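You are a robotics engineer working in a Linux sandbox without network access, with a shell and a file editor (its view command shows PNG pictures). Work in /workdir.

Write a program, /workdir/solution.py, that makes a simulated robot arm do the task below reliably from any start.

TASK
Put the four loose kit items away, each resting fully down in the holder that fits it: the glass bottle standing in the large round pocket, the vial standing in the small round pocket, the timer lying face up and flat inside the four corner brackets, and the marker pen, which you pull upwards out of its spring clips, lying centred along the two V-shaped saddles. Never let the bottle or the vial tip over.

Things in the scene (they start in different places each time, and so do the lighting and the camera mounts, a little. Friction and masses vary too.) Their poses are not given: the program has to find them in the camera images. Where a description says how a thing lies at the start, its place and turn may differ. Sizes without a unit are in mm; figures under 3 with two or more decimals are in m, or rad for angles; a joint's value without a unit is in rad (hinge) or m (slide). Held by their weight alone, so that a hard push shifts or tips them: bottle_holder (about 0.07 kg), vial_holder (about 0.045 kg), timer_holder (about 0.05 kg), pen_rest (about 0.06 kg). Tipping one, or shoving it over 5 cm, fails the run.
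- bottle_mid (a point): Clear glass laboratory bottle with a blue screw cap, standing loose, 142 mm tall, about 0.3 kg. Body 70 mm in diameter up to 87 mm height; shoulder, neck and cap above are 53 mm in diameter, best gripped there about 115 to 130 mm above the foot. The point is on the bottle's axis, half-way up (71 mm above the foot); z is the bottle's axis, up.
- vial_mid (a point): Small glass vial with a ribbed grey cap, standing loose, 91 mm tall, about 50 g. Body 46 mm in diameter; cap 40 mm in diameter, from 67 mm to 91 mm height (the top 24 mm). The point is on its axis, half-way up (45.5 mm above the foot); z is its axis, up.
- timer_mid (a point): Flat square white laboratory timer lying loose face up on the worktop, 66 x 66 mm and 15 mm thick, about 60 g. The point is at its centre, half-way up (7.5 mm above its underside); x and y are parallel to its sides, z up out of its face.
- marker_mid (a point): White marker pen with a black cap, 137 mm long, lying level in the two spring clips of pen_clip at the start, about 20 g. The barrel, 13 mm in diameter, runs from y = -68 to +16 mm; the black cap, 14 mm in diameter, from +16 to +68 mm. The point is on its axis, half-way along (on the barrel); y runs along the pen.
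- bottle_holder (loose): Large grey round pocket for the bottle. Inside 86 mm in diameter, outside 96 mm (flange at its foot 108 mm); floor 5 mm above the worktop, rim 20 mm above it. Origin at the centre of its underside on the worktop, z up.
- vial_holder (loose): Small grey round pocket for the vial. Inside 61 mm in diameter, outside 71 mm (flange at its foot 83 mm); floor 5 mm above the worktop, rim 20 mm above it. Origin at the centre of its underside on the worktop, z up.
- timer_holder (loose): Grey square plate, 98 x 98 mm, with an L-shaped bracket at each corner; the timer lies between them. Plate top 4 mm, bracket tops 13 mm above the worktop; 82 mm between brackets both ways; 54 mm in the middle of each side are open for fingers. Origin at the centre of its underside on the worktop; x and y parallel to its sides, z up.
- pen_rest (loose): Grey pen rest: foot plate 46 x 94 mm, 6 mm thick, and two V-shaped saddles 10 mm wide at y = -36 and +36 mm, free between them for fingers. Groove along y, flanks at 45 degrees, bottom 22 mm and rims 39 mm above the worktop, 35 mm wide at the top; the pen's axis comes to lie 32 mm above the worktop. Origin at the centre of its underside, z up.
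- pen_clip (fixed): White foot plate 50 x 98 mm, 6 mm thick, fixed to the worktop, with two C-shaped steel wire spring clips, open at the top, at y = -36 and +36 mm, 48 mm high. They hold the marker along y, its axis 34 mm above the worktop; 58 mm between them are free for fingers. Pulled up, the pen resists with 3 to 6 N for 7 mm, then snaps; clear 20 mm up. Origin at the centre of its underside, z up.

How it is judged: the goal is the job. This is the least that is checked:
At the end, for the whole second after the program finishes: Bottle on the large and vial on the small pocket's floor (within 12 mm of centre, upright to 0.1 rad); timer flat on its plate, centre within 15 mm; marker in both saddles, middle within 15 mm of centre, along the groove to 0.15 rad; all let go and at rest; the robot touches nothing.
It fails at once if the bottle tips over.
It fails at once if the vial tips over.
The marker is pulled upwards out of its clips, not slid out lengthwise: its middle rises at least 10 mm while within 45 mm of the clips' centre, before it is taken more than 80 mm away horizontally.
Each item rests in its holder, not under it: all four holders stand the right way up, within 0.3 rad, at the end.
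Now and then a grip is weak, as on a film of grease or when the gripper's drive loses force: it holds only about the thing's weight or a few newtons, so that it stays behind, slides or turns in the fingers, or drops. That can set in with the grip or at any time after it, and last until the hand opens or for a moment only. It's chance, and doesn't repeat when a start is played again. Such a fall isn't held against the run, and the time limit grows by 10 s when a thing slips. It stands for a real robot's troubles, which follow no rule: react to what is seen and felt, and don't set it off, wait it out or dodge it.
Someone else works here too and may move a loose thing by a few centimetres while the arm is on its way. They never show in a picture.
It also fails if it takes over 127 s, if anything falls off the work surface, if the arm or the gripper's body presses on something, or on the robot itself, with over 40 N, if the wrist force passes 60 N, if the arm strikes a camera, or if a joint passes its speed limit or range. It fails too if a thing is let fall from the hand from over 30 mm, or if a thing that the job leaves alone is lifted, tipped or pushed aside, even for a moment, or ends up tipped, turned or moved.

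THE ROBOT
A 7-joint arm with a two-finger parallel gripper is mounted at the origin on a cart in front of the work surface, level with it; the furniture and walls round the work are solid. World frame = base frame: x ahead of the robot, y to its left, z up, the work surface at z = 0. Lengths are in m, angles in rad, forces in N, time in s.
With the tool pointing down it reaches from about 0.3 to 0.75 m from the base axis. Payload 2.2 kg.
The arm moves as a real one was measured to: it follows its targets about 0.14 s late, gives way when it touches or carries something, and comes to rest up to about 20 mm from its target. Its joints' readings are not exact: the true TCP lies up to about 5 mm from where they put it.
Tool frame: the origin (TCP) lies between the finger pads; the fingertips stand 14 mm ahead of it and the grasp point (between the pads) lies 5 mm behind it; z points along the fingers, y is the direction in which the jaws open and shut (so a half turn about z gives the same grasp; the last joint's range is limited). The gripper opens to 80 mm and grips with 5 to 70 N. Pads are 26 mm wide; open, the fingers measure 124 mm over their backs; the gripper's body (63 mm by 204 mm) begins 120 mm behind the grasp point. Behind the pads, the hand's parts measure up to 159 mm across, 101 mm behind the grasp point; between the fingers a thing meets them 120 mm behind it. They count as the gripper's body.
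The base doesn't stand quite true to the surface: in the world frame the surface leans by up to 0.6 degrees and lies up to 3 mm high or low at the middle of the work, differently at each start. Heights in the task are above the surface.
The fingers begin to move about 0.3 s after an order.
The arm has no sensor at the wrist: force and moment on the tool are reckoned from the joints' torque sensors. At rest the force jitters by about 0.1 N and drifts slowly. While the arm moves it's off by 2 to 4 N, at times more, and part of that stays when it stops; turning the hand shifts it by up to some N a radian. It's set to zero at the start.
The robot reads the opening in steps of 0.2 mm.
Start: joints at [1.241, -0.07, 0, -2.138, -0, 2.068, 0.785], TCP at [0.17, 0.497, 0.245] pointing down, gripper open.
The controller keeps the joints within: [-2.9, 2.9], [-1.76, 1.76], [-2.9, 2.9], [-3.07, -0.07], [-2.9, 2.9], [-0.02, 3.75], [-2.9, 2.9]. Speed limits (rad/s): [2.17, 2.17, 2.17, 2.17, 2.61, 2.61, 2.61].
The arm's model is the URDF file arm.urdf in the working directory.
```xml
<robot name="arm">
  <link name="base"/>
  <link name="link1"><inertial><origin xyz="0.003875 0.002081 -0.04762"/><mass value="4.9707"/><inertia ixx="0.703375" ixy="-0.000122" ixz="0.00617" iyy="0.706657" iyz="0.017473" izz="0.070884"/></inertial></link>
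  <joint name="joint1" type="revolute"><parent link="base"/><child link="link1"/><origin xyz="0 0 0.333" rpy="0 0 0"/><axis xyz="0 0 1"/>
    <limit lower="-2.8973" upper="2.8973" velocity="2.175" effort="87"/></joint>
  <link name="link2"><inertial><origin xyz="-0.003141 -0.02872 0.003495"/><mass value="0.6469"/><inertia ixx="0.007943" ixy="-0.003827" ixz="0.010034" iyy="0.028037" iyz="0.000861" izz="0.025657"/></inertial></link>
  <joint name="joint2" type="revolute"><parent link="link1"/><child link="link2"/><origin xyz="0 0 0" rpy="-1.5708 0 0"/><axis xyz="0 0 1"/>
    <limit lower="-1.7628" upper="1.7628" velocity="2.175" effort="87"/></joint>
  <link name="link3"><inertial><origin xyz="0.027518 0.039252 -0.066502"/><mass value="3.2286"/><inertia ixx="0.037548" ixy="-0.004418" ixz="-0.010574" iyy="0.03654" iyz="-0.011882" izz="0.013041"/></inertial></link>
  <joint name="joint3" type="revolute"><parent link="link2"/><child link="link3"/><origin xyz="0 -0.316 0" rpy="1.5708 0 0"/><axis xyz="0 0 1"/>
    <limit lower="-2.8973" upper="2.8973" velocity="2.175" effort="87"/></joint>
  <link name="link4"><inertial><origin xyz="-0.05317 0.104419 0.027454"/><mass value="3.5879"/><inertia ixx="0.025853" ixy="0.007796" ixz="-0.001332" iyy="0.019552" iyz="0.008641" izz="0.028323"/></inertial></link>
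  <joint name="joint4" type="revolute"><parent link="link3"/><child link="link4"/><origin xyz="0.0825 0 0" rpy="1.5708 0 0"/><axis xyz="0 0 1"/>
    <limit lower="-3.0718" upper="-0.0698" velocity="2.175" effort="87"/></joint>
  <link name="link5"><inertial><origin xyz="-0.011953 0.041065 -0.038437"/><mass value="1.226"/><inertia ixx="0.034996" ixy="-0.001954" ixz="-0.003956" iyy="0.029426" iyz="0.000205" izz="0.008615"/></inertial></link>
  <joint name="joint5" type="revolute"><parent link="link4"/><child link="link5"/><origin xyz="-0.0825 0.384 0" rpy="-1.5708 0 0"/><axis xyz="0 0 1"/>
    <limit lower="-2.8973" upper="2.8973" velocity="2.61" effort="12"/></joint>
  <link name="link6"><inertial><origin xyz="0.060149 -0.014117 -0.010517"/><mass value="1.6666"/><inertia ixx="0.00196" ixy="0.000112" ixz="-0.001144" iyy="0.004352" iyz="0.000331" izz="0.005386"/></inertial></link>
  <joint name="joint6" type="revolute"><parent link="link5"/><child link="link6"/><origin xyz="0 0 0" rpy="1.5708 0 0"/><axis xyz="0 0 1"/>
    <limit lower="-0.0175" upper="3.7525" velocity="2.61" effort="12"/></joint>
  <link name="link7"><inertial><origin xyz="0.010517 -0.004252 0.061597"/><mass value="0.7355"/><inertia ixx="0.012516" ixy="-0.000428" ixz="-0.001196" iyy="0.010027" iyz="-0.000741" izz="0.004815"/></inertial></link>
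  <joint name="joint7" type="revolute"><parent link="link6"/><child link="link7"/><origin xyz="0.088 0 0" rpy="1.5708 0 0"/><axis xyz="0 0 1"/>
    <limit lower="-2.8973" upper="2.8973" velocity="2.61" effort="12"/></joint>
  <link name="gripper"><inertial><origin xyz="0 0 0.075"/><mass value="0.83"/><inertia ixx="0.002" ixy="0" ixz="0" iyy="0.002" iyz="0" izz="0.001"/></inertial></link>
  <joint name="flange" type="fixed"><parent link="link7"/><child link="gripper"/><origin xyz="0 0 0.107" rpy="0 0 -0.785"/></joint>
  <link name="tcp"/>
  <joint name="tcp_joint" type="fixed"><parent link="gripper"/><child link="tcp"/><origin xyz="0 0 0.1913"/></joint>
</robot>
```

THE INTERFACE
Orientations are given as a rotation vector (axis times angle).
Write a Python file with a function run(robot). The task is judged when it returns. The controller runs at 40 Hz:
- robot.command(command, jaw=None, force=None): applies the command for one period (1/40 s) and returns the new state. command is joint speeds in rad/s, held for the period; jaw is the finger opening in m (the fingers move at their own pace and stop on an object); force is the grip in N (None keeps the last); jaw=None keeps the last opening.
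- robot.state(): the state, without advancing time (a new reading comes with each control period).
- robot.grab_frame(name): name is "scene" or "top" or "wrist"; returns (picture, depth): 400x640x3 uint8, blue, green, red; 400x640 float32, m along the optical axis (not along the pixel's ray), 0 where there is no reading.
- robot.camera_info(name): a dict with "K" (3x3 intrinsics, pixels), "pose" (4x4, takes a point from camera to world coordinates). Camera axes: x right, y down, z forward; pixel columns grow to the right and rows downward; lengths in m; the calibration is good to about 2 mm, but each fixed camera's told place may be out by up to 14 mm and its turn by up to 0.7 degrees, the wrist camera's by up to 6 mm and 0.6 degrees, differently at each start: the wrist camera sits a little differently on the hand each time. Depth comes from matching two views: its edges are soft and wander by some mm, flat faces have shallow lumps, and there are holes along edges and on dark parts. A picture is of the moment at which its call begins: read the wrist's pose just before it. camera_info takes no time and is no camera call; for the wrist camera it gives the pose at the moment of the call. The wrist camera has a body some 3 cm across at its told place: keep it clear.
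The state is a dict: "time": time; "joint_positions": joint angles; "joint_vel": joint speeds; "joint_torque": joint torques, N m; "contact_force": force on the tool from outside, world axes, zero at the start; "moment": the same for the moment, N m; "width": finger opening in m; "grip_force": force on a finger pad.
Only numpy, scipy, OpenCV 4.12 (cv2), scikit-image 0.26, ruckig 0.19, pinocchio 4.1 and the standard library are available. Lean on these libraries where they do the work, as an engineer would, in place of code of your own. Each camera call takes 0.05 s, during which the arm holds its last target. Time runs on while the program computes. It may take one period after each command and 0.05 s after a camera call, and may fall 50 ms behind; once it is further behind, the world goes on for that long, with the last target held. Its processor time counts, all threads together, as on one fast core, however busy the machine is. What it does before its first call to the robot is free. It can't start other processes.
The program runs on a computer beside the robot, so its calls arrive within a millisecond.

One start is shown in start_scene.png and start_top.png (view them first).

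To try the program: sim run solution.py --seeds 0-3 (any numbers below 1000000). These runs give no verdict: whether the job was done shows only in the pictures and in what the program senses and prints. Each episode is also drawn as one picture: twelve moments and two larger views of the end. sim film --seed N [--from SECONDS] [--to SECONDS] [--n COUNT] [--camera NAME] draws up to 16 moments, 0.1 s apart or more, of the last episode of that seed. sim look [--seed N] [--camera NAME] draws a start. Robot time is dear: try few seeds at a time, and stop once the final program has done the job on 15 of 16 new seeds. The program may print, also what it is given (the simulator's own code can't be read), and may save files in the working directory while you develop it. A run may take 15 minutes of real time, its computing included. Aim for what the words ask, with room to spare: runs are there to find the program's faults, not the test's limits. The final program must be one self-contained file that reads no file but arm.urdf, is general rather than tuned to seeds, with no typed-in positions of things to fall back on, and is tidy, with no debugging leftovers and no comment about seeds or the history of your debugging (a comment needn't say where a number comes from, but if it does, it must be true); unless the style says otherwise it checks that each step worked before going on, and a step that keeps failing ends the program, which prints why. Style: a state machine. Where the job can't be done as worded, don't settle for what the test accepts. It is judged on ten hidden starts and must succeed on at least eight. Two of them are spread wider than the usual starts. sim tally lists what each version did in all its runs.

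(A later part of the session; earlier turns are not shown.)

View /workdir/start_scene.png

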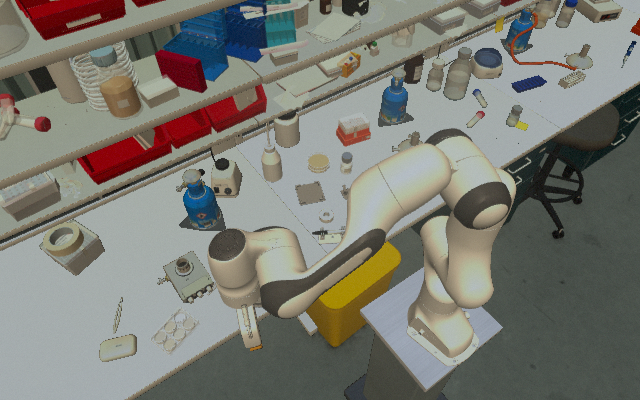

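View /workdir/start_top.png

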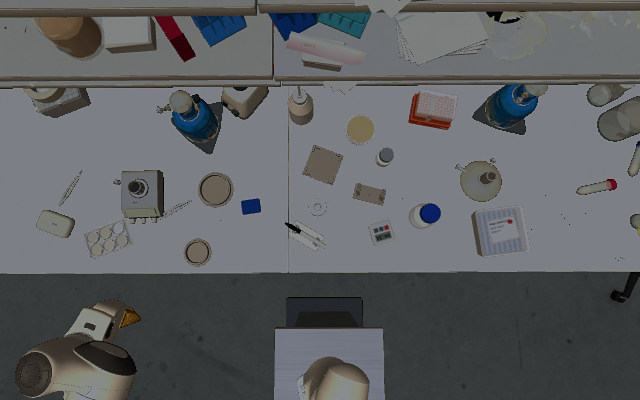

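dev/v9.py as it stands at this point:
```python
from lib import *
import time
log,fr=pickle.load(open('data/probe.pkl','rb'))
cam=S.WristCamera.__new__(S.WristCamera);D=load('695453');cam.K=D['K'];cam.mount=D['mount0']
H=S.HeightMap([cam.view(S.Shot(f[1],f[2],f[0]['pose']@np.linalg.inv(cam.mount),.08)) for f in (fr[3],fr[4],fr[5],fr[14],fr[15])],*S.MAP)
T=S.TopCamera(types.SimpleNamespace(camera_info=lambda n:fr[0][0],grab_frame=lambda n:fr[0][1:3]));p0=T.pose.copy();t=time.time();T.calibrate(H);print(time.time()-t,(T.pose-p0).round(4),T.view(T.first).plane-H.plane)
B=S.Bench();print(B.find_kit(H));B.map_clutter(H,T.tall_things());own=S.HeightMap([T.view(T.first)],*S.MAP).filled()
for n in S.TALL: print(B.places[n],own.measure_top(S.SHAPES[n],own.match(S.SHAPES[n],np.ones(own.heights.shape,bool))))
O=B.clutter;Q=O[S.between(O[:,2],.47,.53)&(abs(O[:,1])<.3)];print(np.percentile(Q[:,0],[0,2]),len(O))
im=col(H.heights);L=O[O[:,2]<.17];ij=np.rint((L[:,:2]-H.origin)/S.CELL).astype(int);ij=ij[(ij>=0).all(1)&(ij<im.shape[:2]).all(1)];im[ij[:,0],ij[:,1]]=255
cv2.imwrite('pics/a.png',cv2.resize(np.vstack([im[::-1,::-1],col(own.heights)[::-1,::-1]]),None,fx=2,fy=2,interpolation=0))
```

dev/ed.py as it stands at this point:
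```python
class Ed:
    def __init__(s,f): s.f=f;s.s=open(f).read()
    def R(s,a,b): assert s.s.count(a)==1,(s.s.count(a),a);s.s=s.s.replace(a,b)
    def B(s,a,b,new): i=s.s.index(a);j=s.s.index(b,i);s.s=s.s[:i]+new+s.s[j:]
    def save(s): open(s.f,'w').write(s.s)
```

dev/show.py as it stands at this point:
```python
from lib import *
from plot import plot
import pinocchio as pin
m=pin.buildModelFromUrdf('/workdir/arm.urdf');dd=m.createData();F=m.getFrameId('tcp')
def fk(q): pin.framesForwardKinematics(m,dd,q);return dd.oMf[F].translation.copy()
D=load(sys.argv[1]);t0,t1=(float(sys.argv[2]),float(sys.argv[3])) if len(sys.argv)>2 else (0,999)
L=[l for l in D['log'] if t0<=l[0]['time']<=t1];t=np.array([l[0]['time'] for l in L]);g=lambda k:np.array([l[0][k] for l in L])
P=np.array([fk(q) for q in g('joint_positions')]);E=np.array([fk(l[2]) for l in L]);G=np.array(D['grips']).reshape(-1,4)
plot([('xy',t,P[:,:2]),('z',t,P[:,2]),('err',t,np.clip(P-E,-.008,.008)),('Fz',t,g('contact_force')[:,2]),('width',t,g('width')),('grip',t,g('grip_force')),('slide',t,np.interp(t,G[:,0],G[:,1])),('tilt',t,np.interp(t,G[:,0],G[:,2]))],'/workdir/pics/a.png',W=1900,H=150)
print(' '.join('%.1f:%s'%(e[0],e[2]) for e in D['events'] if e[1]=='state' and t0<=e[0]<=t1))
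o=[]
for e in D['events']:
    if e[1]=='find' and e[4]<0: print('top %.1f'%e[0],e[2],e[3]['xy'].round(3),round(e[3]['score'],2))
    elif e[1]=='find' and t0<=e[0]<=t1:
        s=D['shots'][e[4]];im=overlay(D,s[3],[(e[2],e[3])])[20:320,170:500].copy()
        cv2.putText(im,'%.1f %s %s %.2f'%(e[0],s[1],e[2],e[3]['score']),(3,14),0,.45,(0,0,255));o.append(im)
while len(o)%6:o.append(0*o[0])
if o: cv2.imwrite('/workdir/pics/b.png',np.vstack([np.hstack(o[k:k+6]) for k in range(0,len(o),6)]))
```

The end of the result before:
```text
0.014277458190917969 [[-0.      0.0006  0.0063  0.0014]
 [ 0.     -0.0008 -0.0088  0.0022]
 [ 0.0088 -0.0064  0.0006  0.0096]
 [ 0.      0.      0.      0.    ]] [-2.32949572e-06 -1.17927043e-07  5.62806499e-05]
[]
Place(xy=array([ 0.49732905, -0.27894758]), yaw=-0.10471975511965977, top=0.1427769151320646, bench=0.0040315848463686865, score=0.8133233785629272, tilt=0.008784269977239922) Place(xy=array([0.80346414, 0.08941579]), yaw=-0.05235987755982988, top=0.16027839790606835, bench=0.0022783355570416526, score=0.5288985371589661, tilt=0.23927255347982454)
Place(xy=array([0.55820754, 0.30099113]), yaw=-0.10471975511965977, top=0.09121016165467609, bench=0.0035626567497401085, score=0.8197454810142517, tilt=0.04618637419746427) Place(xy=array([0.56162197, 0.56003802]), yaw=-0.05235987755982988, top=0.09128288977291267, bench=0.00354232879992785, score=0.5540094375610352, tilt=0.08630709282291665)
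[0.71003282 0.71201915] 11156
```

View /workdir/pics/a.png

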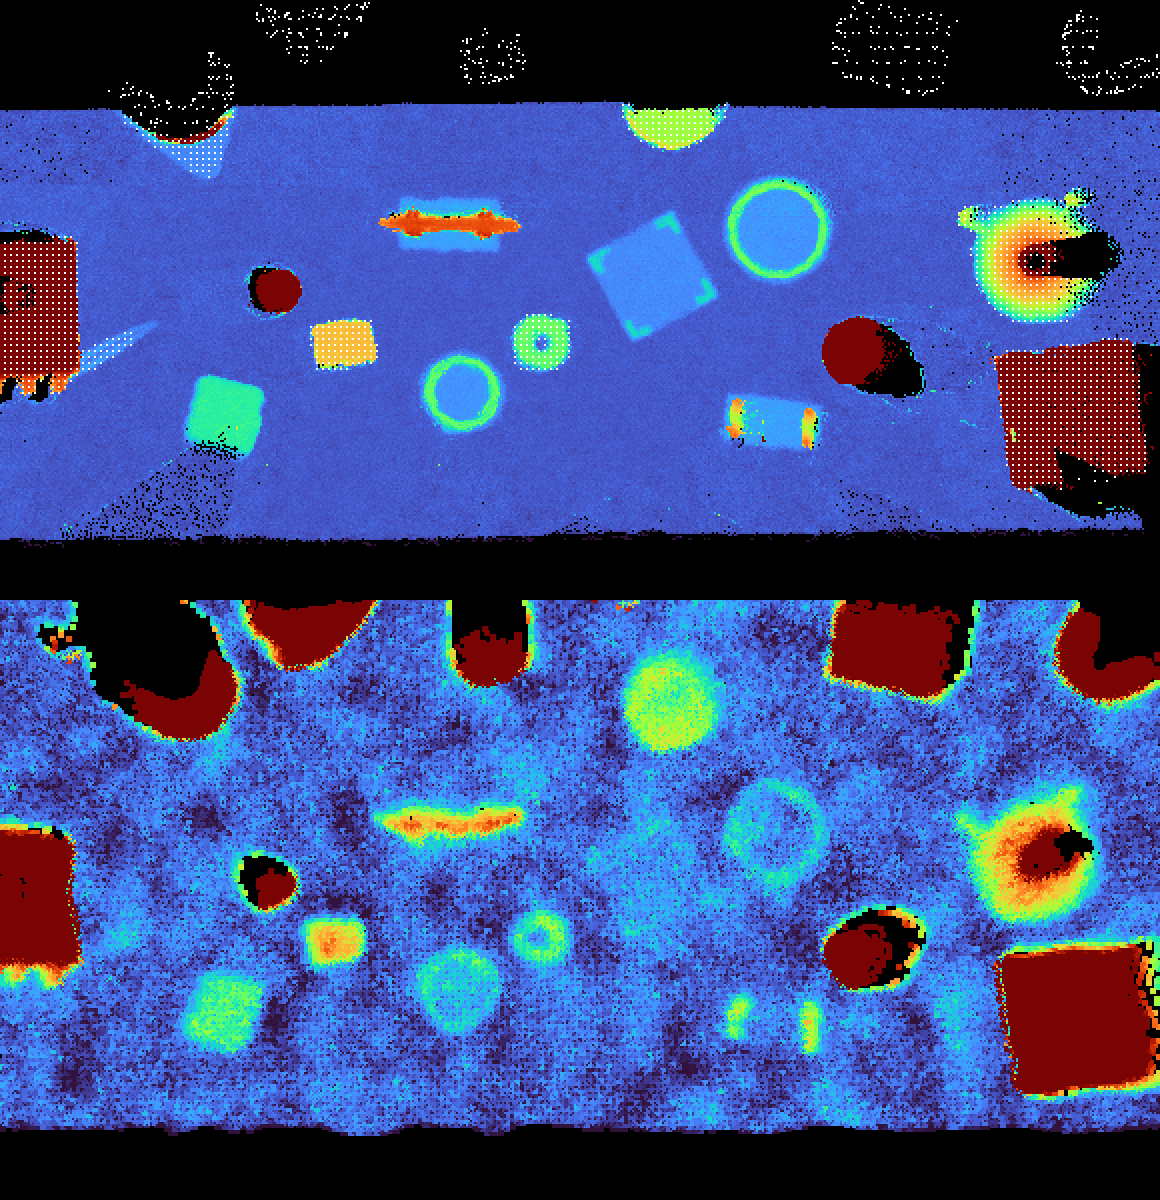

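```bash
cd /workdir; cat >> dev/v9.py <<'E'
for n in S.TALL:
    p=own.measure_top(S.SHAPES[n],own.match(S.SHAPES[n],np.linalg.norm(own.xy-B.places[n].xy,axis=-1)<.07));print(n,p,p.xy-B.places[n].xy)
    i,j=np.rint((B.places[n].xy-own.origin)/S.CELL).astype(int);np.set_printoptions(linewidth=220);print(np.nan_to_num(own.heights[i-16:i+17:2,j-16:j+17:2]*1000,nan=-1).astype(int))
E
python dev/v9.py | tail -38
```

```text
Place(xy=array([0.55820754, 0.30099113]), yaw=-0.10471975511965977, top=0.09121016165467609, bench=0.0035626567497401085, score=0.8197454810142517, tilt=0.04618637419746427) Place(xy=array([0.56162197, 0.56003802]), yaw=-0.05235987755982988, top=0.09128288977291267, bench=0.00354232879992785, score=0.5540094375610352, tilt=0.08630709282291665)
[0.71003282 0.71201915] 11156
bottle Place(xy=array([ 0.50202503, -0.27888443]), yaw=-0.05235987755982988, top=0.14073952323928104, bench=0.004060207374613708, score=0.22943082451820374, tilt=0.03128636686933881) [4.69598390e-03 6.31510019e-05]
[[ -1  -1  -1  -1  -1 104  94  79  80  96  83  81  65  -6   0  -1   3]
 [ -1  -1  -1  92  92 112 115 103 102 118  96  94  91  18  -2   7   1]
 [ -1  -1  -1  -1 113 117 127 134 134 121 117 107  91  84  73   7   2]
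 [ -1  -1  96 103 113  -1 132 136 136 133 138 128  93  88  77   4   5]
 [ -1  95  95 103  -1 133 134 141 137 142 138 124  94  84  90  79   0]
 [ -1 103 108 123 128 132 141 138 139 135 140 140 127  99  80  72  78]
 [ 94 115 115  -1 134 140 139 137 143 142 140 140 130 100  90  88   8]
 [102 115 121 132 141 140 139 148 141 144 139 142 143 134  90  88  65]
 [107  -1 130 134 144 141 139 140 140 144 141 140 139 142 140 100  75]
 [109 112 127 136 144 137 140 143 143 142 142 145 138 133  92  90  67]
 [112 112 123 136 138 139 141 143 141 141 142 142 144 134 119  84  25]
 [ -1  -1 125 125 133 139 139 140 140 135 143 139 138 137  97  88  32]
 [ -1 108 108 125 125  -1 137 140 140 137 140 135 125 105  36  34   2]
 [ -1  -1  97  -1  -1  -1  -1 129 135 134 133  -1  -1  -1  23  18   4]
 [ -1  -1  97  97  97 107 112 116  -1  -1  -1  55  21   8   6  11   0]
 [ -1  -1  -1  -1  -1  -1  -1  -1  -1  -1  -1  17  21   3   0   2   0]
 [ -1  -1  -1  -1  -1  -1  -1  -1  -1  -1  11  17  17   8  -2  -1   5]]
vial Place(xy=array([0.566179  , 0.30850204]), yaw=-0.05235987755982988, top=0.09054452976978669, bench=0.003570962295843809, score=0.3336333632469177, tilt=0.08201458161136328) [0.00797145 0.00751092]
[[12 12  0  3  0  1  2  2  4  0  0  9  9  4  1 -1  0]
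 [ 9  4 -1  0  3 -1 -1  1 -1 -1  6  0  4  4  0 -1 -1]
 [ 5  0 -3 -2  3 -3  0  3  3  9  3  3  8  2  1 -4  1]
 [-1 -2  1  0  0  4  4  6  5 10 20 31 16 26 17 10  3]
 [-5 -2 -1  0  0  0 -1  4 13 30 33 47 54 49 17  9  5]
 [ 1 -1 -3 -4  2 21 23 39 46 86 87 73 65 65 -1 16 16]
 [-8 -2 -2 -9 13 18 31 40 80 87 91 91 85 75 -1 -1 12]
 [-1 -2  0 -3 20 49 83 93 93 90 91 90 85 77 -1 -1 24]
 [-5  0 -1 16 42 81 88 94 93 91 97 92 86 -1 -1 -1 24]
 [-5  1  0 14 56 90 90 94 94 92 94 92 90 79 -1 -1 -1]
 [ 0  2  3 18 43 85 89 90 93 96 95 90 88 78 -1 -1 -1]
 [ 1  0 -4 18 44 79 82 85 91 94 91 89 84 78 -1 -1 -1]
 [-3  2  2  9 10 55 55 -1 85 86 91 91 -1 -1 -1 -1 -1]
 [ 0  2  0  6  5 23 -1 -1 -1 -1 72 -1 -1 -1 -1 -1 -1]
 [ 1  1  0  2  6 14 -1 -1 -1 -1 -1 -1 -1 -1 -1 -1 -1]
 [-3  5  4  4  6  4 11 -1 -1 -1 -1 -1 -1 -1 -1 -1 -1]
 [ 6  6  6  4  4  3  3  4 14 -1 -1 -1 -1 -1 -1 -1 -1]]
```

```bash
cd /workdir; python - <<'E'
import sys;sys.path.insert(0,'dev')
from ed import Ed
e=Ed('solution.py');R,B=e.R,e.B
B("    def filled(self):","    def ridges",'''    def filled(self):
        """This map with the tops spread a little, which a distant camera sees patchy and rounded off."""
        spread = cv2.dilate(np.nan_to_num(self.heights, nan=-1), cv2.getStructuringElement(cv2.MORPH_ELLIPSE, (5, 5)))
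        self.heights = np.where(spread > -1, spread, np.float32("nan"))
        return self

''')
R("place.score > 0.5 and moved > 0.012","place.score > 0.45 and moved > 0.015")
e.save()
E
python dev/v9.py | grep -E "^(bottle|vial|0\.)"; sim run dev/rec.py --seeds 8,10,11,12
```

```text
0.012443065643310547 [[-0.      0.0006  0.0063  0.0014]
bottle Place(xy=array([ 0.49857084, -0.27820102]), yaw=-0.05235987755982988, top=0.14298396936054203, bench=0.004079133650576206, score=0.4806552529335022, tilt=0.030571651959811475) [0.00124179 0.00074656]
vial Place(xy=array([0.56211536, 0.3025734 ]), yaw=-0.05235987755982988, top=0.09149625944918291, bench=0.003594759321013419, score=0.5378102660179138, tilt=0.017066000807366113) [0.00390782 0.00158228]
seed 8: ran (71.65 s, 5.67 s of it while the program computed)
  peaks (forces smoothed over 0.04 s; joint_speed as a share of its limit): {'wrist_N': 7.92, 'joint_speed': 0.62}; upsets: ['bottle was moved 16 mm at 10.5 s']
  printed:
       6.5 s  moved the wrist camera's told place by [0.8 1.7 4.6] mm
       8.2 s  marker: next, with 15 mm of room
      26.3 s  marker: put away, 0.8 mm off centre, -0.4 mm above its seat, tilted 0.01 and turned 0.03 rad
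      26.6 s  timer: next, with 40 mm of room
      39.1 s  timer: put away, 1.7 mm off centre, 0.6 mm above its seat, tilted 0.00 and turned 0.01 rad
      39.3 s  vial: next, with 33 mm of room
      55.6 s  vial: put away, 1.9 mm off centre, 0.2 mm above its seat, tilted 0.03 and turned 0.00 rad
      55.7 s  bottle: next, with 40 mm of room
      58.0 s  bottle is 17 mm from where it was expected
      58.0 s  bottle: has been moved
      58.0 s  bottle: next, with 40 mm of room
      69.4 s  bottle: put away, 1.0 mm off centre, 0.6 mm above its seat, tilted 0.00 and turned 0.00 rad
      69.4 s  all four items are in their holders
    saved full_616758
seed 10: ran (69.02 s, 5.52 s of it while the program computed)
  peaks (forces smoothed over 0.04 s; joint_speed as a share of its limit): {'wrist_N': 6.64, 'joint_speed': 0.72}
  printed:
       6.5 s  moved the wrist camera's told place by [ 2.7  4.1 -0.1] mm
       8.2 s  marker: next, with 25 mm of room
      24.8 s  marker: put away, 1.6 mm off centre, -0.1 mm above its seat, tilted 0.01 and turned 0.01 rad
      25.1 s  timer: next, with 40 mm of room
      39.2 s  timer: put away, 1.4 mm off centre, 0.6 mm above its seat, tilted 0.00 and turned 0.01 rad
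      39.4 s  vial: next, with 40 mm of room
      53.6 s  vial: put away, 1.5 mm off centre, 0.5 mm above its seat, tilted 0.02 and turned 0.00 rad
      53.6 s  bottle: next, with 40 mm of room
      66.8 s  bottle: put away, 1.1 mm off centre, 1.2 mm above its seat, tilted 0.00 and turned 0.00 rad
      66.8 s  all four items are in their holders
    saved full_511274
seed 11: ran (75.78 s, 6.08 s of it while the program computed)
  peaks (forces smoothed over 0.04 s; joint_speed as a share of its limit): {'wrist_N': 7.38, 'joint_speed': 0.71}
  printed:
       6.3 s  moved the wrist camera's told place by [ 3.9 -2.1  1.5] mm
       8.1 s  marker: next, with 40 mm of room
      15.7 s  marker: the jaws closed to 12 mm with 1 N
      15.8 s  marker: next, with 40 mm of room
      30.3 s  marker: put away, 1.0 mm off centre, -0.2 mm above its seat, tilted 0.00 and turned 0.02 rad
      30.6 s  timer: next, with 40 mm of room
      46.7 s  timer: put away, 0.2 mm off centre, 0.6 mm above its seat, tilted 0.00 and turned 0.00 rad
      46.9 s  vial: next, with 40 mm of room
      61.4 s  vial: put away, 0.8 mm off centre, 0.7 mm above its seat, tilted 0.03 and turned 0.00 rad
      61.5 s  bottle: next, with 40 mm of room
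      73.4 s  bottle: put away, 0.6 mm off centre, 1.3 mm above its seat, tilted 0.01 and turned 0.00 rad
      73.4 s  all four items are in their holders
    saved full_784302
seed 12: ran (65.92 s, 5.27 s of it while the program computed)
  peaks (forces smoothed over 0.04 s; joint_speed as a share of its limit): {'wrist_N': 9.23, 'joint_speed': 0.5}
  printed:
       6.3 s  moved the wrist camera's told place by [-2.4  0.7  6.9] mm
       8.0 s  marker: next, with 40 mm of room
      23.7 s  marker: put away, 0.9 mm off centre, 0.0 mm above its seat, tilted 0.01 and turned 0.01 rad
      24.1 s  timer: next, with 40 mm of room
      37.2 s  timer: put away, 0.4 mm off centre, 0.7 mm above its seat, tilted 0.00 and turned 0.00 rad
      37.4 s  vial: next, with 40 mm of room
      50.8 s  vial: put away, 0.9 mm off centre, 0.7 mm above its seat, tilted 0.02 and turned 0.00 rad
      50.8 s  bottle: next, with 40 mm of room
      63.7 s  bottle: put away, 1.2 mm off centre, 1.5 mm above its seat, tilted 0.00 and turned 0.00 rad
      63.7 s  all four items are in their holders
    saved full_443045
seed 8 drawn, picture: /workdir/pics/film_20_8.png
seed 10 drawn, picture: /workdir/pics/film_20_10.png
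seed 11 drawn, picture: /workdir/pics/film_20_11.png
seed 12 drawn, picture: /workdir/pics/film_20_12.png
4 run
```

```bash
cd /workdir; for n in 511274 784302 443045 616758; do python dev/show.py $n | grep top | tr '\n' ';'; echo; done;  python dev/show.py 616758 | grep -v top
```

View /workdir/pics/a.png

View /workdir/pics/film_20_8.png

```text
top 8.2 bottle [0.605 0.046] 0.55;top 8.2 vial [ 0.46  -0.356] 0.33;top 15.0 bottle [0.605 0.047] 0.76;top 15.0 vial [ 0.462 -0.355] 0.56;top 25.1 bottle [ 0.644 -0.004] 0.0;top 25.1 vial [ 0.461 -0.36 ] 0.56;top 30.2 bottle [0.603 0.046] 0.76;top 30.2 vial [ 0.462 -0.357] 0.37;top 39.4 bottle [0.606 0.049] 0.74;top 39.4 vial [ 0.462 -0.359] 0.72;top 45.8 bottle [0.605 0.047] 0.63;top 53.6 bottle [0.606 0.044] 0.69;top 53.6 vial [0.42  0.147] 0.0;top 58.6 vial [0.443 0.109] 0.07;
top 8.1 bottle [0.429 0.166] 0.69;top 8.1 vial [ 0.522 -0.33 ] 0.66;top 15.8 bottle [0.428 0.163] 0.62;top 15.8 vial [ 0.583 -0.32 ] 0.0;top 19.8 bottle [0.426 0.166] 0.58;top 19.8 vial [ 0.58 -0.32] 0.0;top 30.6 bottle [0.427 0.166] 0.57;top 30.6 vial [ 0.525 -0.33 ] 0.41;top 36.0 bottle [0.426 0.164] 0.24;top 36.0 vial [ 0.524 -0.332] 0.38;top 46.9 bottle [0.428 0.166] 0.55;top 46.9 vial [ 0.526 -0.328] 0.61;top 52.3 bottle [0.43  0.165] 0.56;top 61.5 bottle [0.433 0.182] 0.0;top 61.5 vial [0.681 0.261] 0.0;top 66.8 vial [0.618 0.242] 0.53;
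top 8.0 bottle [ 0.462 -0.329] 0.39;top 8.0 vial [ 0.392 -0.225] 0.0;top 16.1 bottle [ 0.462 -0.329] 0.8;top 16.1 vial [ 0.391 -0.161] 0.33;top 24.1 bottle [ 0.459 -0.329] 0.75;top 24.1 vial [ 0.392 -0.164] 0.42;top 29.2 bottle [ 0.461 -0.326] 0.66;top 29.2 vial [ 0.39  -0.164] 0.02;top 37.4 bottle [ 0.462 -0.33 ] 0.81;top 37.4 vial [ 0.391 -0.159] 0.32;top 42.5 bottle [ 0.461 -0.328] 0.8;top 50.8 bottle [ 0.461 -0.33 ] 0.76;top 50.8 vial [0.365 0.389] 0.0;top 56.9 vial [0.437 0.367] 0.8;
top 8.2 bottle [0.576 0.151] 0.61;top 8.2 vial [0.378 0.359] 0.16;top 16.8 bottle [0.584 0.162] 0.73;top 16.8 vial [0.38  0.358] 0.16;top 26.6 bottle [0.585 0.164] 0.68;top 26.6 vial [0.38  0.359] 0.49;top 31.9 bottle [0.585 0.162] 0.7;top 31.9 vial [0.38  0.361] 0.15;top 39.3 bottle [0.586 0.161] 0.67;top 39.3 vial [0.38  0.359] 0.33;top 45.4 bottle [0.585 0.163] 0.77;top 55.7 bottle [0.584 0.163] 0.59;top 55.7 vial [ 0.689 -0.294] 0.0;top 58.0 bottle [0.603 0.199] 0.0;top 58.0 vial [ 0.622 -0.328] 0.67;top 61.8 vial [ 0.625 -0.327] 0.76;
0.0:survey 6.5:choose 8.2:approach 13.5:grasp 15.7:lift 16.7:carry 20.4:align 22.7:lower 24.5:release 26.2:verify 26.3:choose 26.6:approach 28.5:grasp 31.0:lift 31.8:carry 34.0:align 36.2:lower 37.7:release 39.1:verify 39.1:choose 39.3:approach 42.4:grasp 44.5:lift 45.4:carry 50.5:align 52.0:lower 53.8:release 55.6:verify 55.6:choose 55.7:approach 58.0:choose 58.0:approach 58.9:grasp 60.9:lift 61.7:carry 64.1:align 66.0:lower 67.5:release 69.3:verify 69.4:choose
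```

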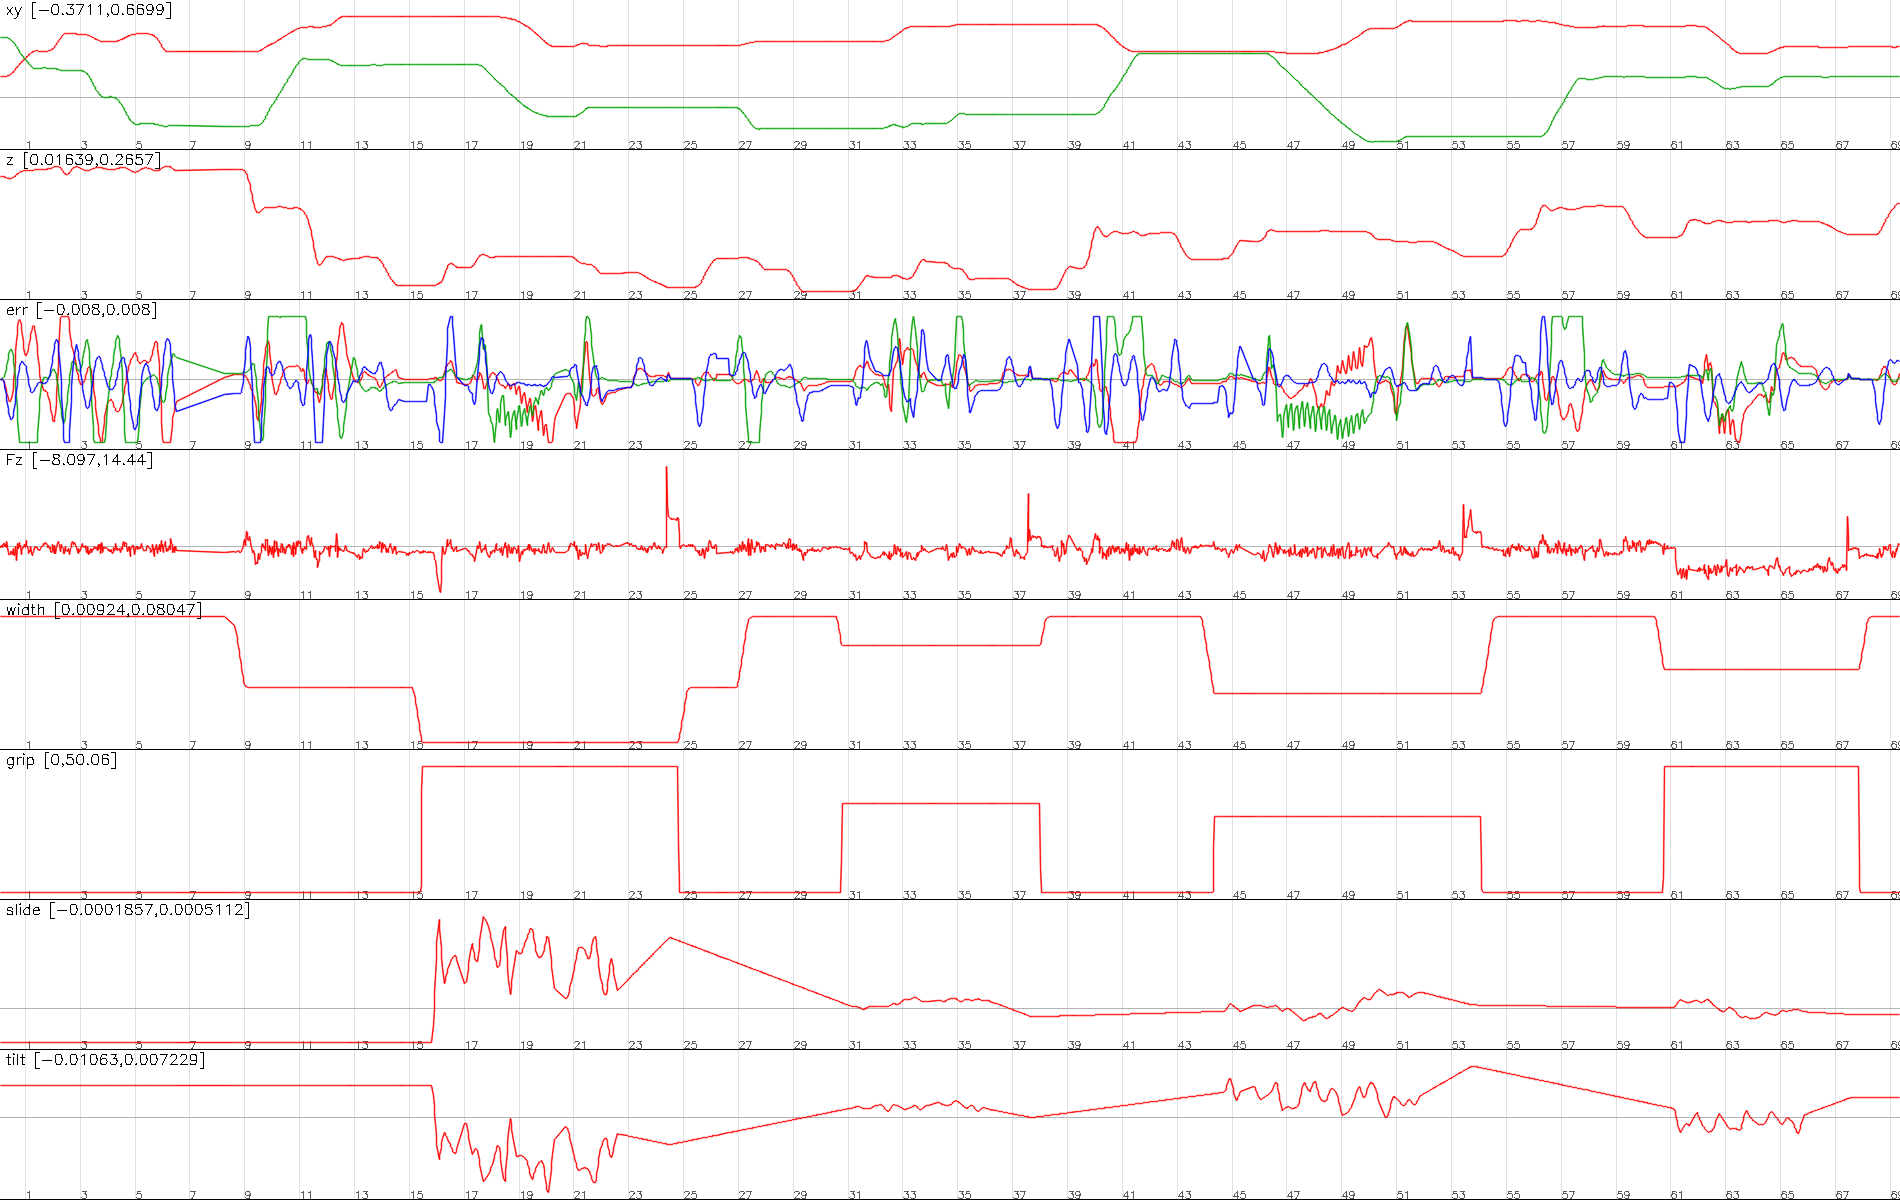

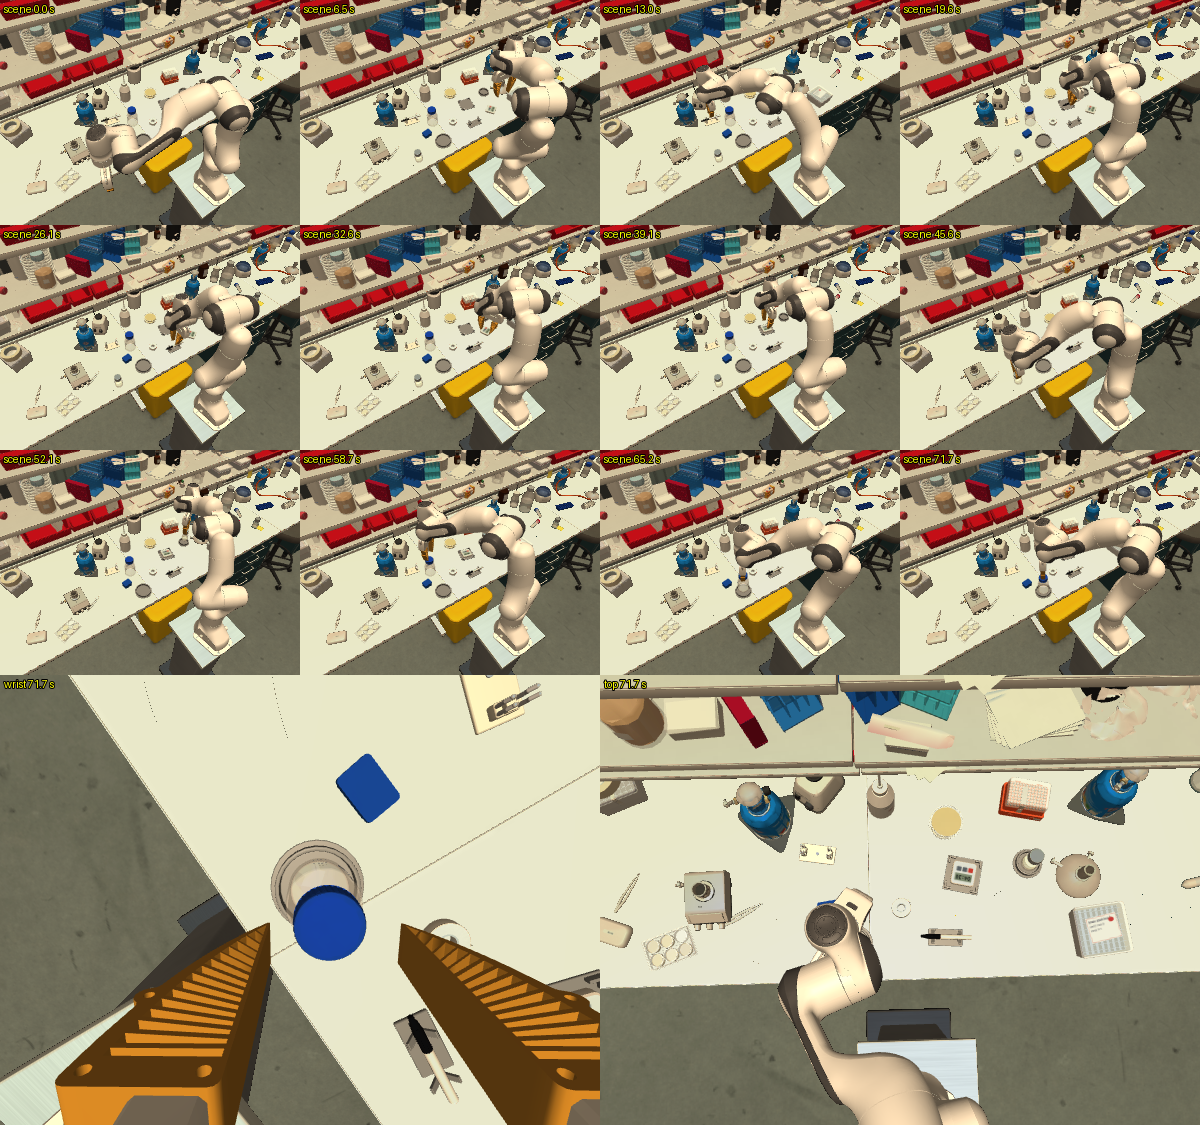

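```bash
cd /workdir; python - <<'E'
import sys;sys.path.insert(0,'dev')
from ed import Ed
e=Ed('solution.py');R,B=e.R,e.B
R("place.score > 0.45 and moved > 0.015","place.score > FOUND and moved > 0.010")
R("TRAVEL = Pace(0.40, 1.2, 1.6)","TRAVEL = Pace(0.38, 0.9, 1.6)")
e.save()
e=Ed('dev/rec.py')
e.R("        st=s.r.command(c,**k);","""        J=s.job
        if J and J.grip and J.item.name not in s.done and J.state.name in('CARRY',) and np.abs(c).max()>.1:
            s.n+=1
            if s.n>s.when: s.done.add(J.item.name);s.n=0;s.when=s.rng.integers(10,45);k=dict(jaw=J.arm.width+.012);s.back=J.arm.time+.3;print('   INJECT drop',J.item.name,round(J.arm.time,1),J.arm.pose()[:3].round(3))
        if s.back and J.arm.time>s.back:
            s.back=None
            if J.state.name!='RELEASE': k=dict(jaw=0.)
        st=s.r.command(c,**k);""")
e.R("s.events=[]","s.done=set();s.n=0;s.back=None;s.rng=np.random.default_rng(int(r.camera_info('top')['pose'][0,3]*1e6));s.when=s.rng.integers(10,45);s.events=[]")
e.R("            if n=='survey' and MODE","""            if n=='lift' and J.item.name not in shifted:
                shifted.add(J.item.name);h=J.places[J.item.holder];h.xy=h.xy+.03*S.turn(P.rng.uniform(0,6.3))[0]
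            if n=='survey' and MODE""")
e.R("cur=['']","cur=[''];shifted=set()")
e.f='dev/rec_drop.py';e.save()
E
sim run dev/rec_drop.py --seeds 13-15
```

```text
seed 13: ran (40.59 s, 4.27 s of it while the program computed)
  peaks (forces smoothed over 0.04 s; joint_speed as a share of its limit): {'wrist_N': 7.2, 'joint_speed': 0.61}
  printed:
       7.0 s  moved the wrist camera's told place by [-0.7 -3.2  5.8] mm
       8.6 s  marker: next, with 40 mm of room
      16.6 s  marker: the jaws closed to 9 mm with 17 N
      16.7 s  marker: next, with 40 mm of room
       INJECT drop marker 21.9 [0.468 0.31  0.084]
      22.6 s  marker: slid 40 mm and turned -0.07 rad in a grip of 0 N
      22.9 s  marker: slipped out of the fingers
      24.3 s  marker: out of sight after letting go
      32.6 s  marker: cannot see marker the right way up on the bench
    Traceback (most recent call last):
      File "/workdir/dev/rec_drop.py", line 45, in run
        try: J.run()
             ~~~~~^^
      File "/workdir/solution.py", line 941, in run
        self.state = getattr(self, self.state.name.lower())()
                     ~~~~~~~~~~~~~~~~~~~~~~~~~~~~~~~~~~~~~~^^
      File "/workdir/dev/rec_drop.py", line 36, in g
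        r=f()
      File "/workdir/solution.py", line 1129, in survey
        return self.setback(f"cannot see {', '.join(missing)} the right way up on the bench", State.SURVEY)
               ~~~~~~~~~~~~^^^^^^^^^^^^^^^^^^^^^^^^^^^^^^^^^^^^^^^^^^^^^^^^^^^^^^^^^^^^^^^^^^^^^^^^^^^^^^^^
      File "/workdir/solution.py", line 954, in setback
        raise Failure(f"{name}: {why} (setback {self.TRIES} of {self.TRIES})")
    solution.Failure: marker: cannot see marker the right way up on the bench (setback 6 of 6)
    
    saved full_441163
seed 14: ran (104.36 s, 10.11 s of it while the program computed)
  peaks (forces smoothed over 0.04 s; joint_speed as a share of its limit): {'wrist_N': 7.29, 'joint_speed': 0.62}
  printed:
       7.0 s  moved the wrist camera's told place by [ 1.5 -1.2  3.4] mm
       8.6 s  marker: next, with 30 mm of room
       INJECT drop marker 17.5 [ 0.582 -0.101  0.087]
      18.1 s  marker: slid 40 mm and turned -0.01 rad in a grip of 0 N
      18.4 s  marker: slipped out of the fingers
      19.8 s  marker: out of sight after letting go
      29.9 s  marker: next, with 40 mm of room
      44.8 s  marker: put away, 0.3 mm off centre, -0.3 mm above its seat, tilted 0.00 and turned 0.01 rad
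      45.2 s  timer: next, with 40 mm of room
       INJECT drop timer 51.9 [0.421 0.061 0.062]
      52.5 s  timer: slid 40 mm and turned -0.32 rad in a grip of 0 N
      54.2 s  timer: next, with 33 mm of room
      60.4 s  timer_holder is 30 mm from where it was expected
      60.4 s  timer: its holder has been moved
      66.9 s  timer: put away, 0.3 mm off centre, 0.6 mm above its seat, tilted 0.00 and turned 0.01 rad
      67.0 s  vial: next, with 40 mm of room
       INJECT drop vial 73.4 [ 0.449 -0.018  0.135]
      74.0 s  vial: slid 36 mm and turned 0.04 rad in a grip of 0 N
      76.3 s  vial: out of sight after letting go
      83.7 s  vial: cannot see vial the right way up on the bench
      89.6 s  vial: cannot see vial the right way up on the bench
      95.7 s  vial: cannot see vial the right way up on the bench
    Traceback (most recent call last):
      File "/workdir/dev/rec_drop.py", line 45, in run
        try: J.run()
             ~~~~~^^
      File "/workdir/solution.py", line 941, in run
        self.state = getattr(self, self.state.name.lower())()
                     ~~~~~~~~~~~~~~~~~~~~~~~~~~~~~~~~~~~~~~^^
      File "/workdir/dev/rec_drop.py", line 36, in g
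        r=f()
      File "/workdir/solution.py", line 1129, in survey
        return self.setback(f"cannot see {', '.join(missing)} the right way up on the bench", State.SURVEY)
               ~~~~~~~~~~~~^^^^^^^^^^^^^^^^^^^^^^^^^^^^^^^^^^^^^^^^^^^^^^^^^^^^^^^^^^^^^^^^^^^^^^^^^^^^^^^^
      File "/workdir/solution.py", line 954, in setback
        raise Failure(f"{name}: {why} (setback {self.TRIES} of {self.TRIES})")
    solution.Failure: vial: cannot see vial the right way up on the bench (setback 6 of 6)
    
    saved full_130328
seed 15: ran (90.06 s, 8.86 s of it while the program computed)
  peaks (forces smoothed over 0.04 s; joint_speed as a share of its limit): {'wrist_N': 6.95, 'joint_speed': 0.62}
  printed:
       7.0 s  moved the wrist camera's told place by [-0.8  5.6  6.2] mm
       8.7 s  marker: next, with 19 mm of room
       INJECT drop marker 16.8 [ 0.462 -0.093  0.089]
      17.3 s  marker: slid 40 mm and turned 0.00 rad in a grip of 0 N
      17.7 s  marker: slipped out of the fingers
      19.3 s  marker is 42 mm from where it was expected
      19.3 s  marker: not in its holder: 56.9 mm off centre, -25.0 mm above its seat, tilted 0.00 and turned 0.04 rad
      19.7 s  marker: next, with 17 mm of room
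      31.6 s  marker: put away, 0.2 mm off centre, -0.2 mm above its seat, tilted 0.00 and turned 0.01 rad
      31.9 s  timer: next, with 40 mm of room
       INJECT drop timer 37.7 [ 0.504 -0.167  0.062]
      38.3 s  timer: slid 40 mm and turned -0.29 rad in a grip of 0 N
      39.9 s  timer: next, with 29 mm of room
      47.1 s  timer_holder is 29 mm from where it was expected
      47.1 s  timer: its holder has been moved
      52.5 s  timer: put away, 0.6 mm off centre, 0.6 mm above its seat, tilted 0.00 and turned 0.00 rad
      52.7 s  vial: next, with 40 mm of room
       INJECT drop vial 59.7 [0.367 0.335 0.148]
      60.3 s  vial: slid 40 mm and turned -0.16 rad in a grip of 0 N
      62.5 s  vial: out of sight after letting go
      69.4 s  vial: cannot see vial the right way up on the bench
      75.3 s  vial: cannot see vial the right way up on the bench
      81.4 s  vial: cannot see vial the right way up on the bench
    Traceback (most recent call last):
      File "/workdir/dev/rec_drop.py", line 45, in run
        try: J.run()
             ~~~~~^^
      File "/workdir/solution.py", line 941, in run
        self.state = getattr(self, self.state.name.lower())()
                     ~~~~~~~~~~~~~~~~~~~~~~~~~~~~~~~~~~~~~~^^
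      File "/workdir/dev/rec_drop.py", line 36, in g
        r=f()
      File "/workdir/solution.py", line 1129, in survey
        return self.setback(f"cannot see {', '.join(missing)} the right way up on the bench", State.SURVEY)
               ~~~~~~~~~~~~^^^^^^^^^^^^^^^^^^^^^^^^^^^^^^^^^^^^^^^^^^^^^^^^^^^^^^^^^^^^^^^^^^^^^^^^^^^^^^^^
      File "/workdir/solution.py", line 954, in setback
        raise Failure(f"{name}: {why} (setback {self.TRIES} of {self.TRIES})")
    solution.Failure: vial: cannot see vial the right way up on the bench (setback 6 of 6)
    
    saved full_171490
seed 13 drawn, picture: /workdir/pics/film_23_13.png
seed 14 drawn, picture: /workdir/pics/film_23_14.png
seed 15 drawn, picture: /workdir/pics/film_23_15.png
3 run
```

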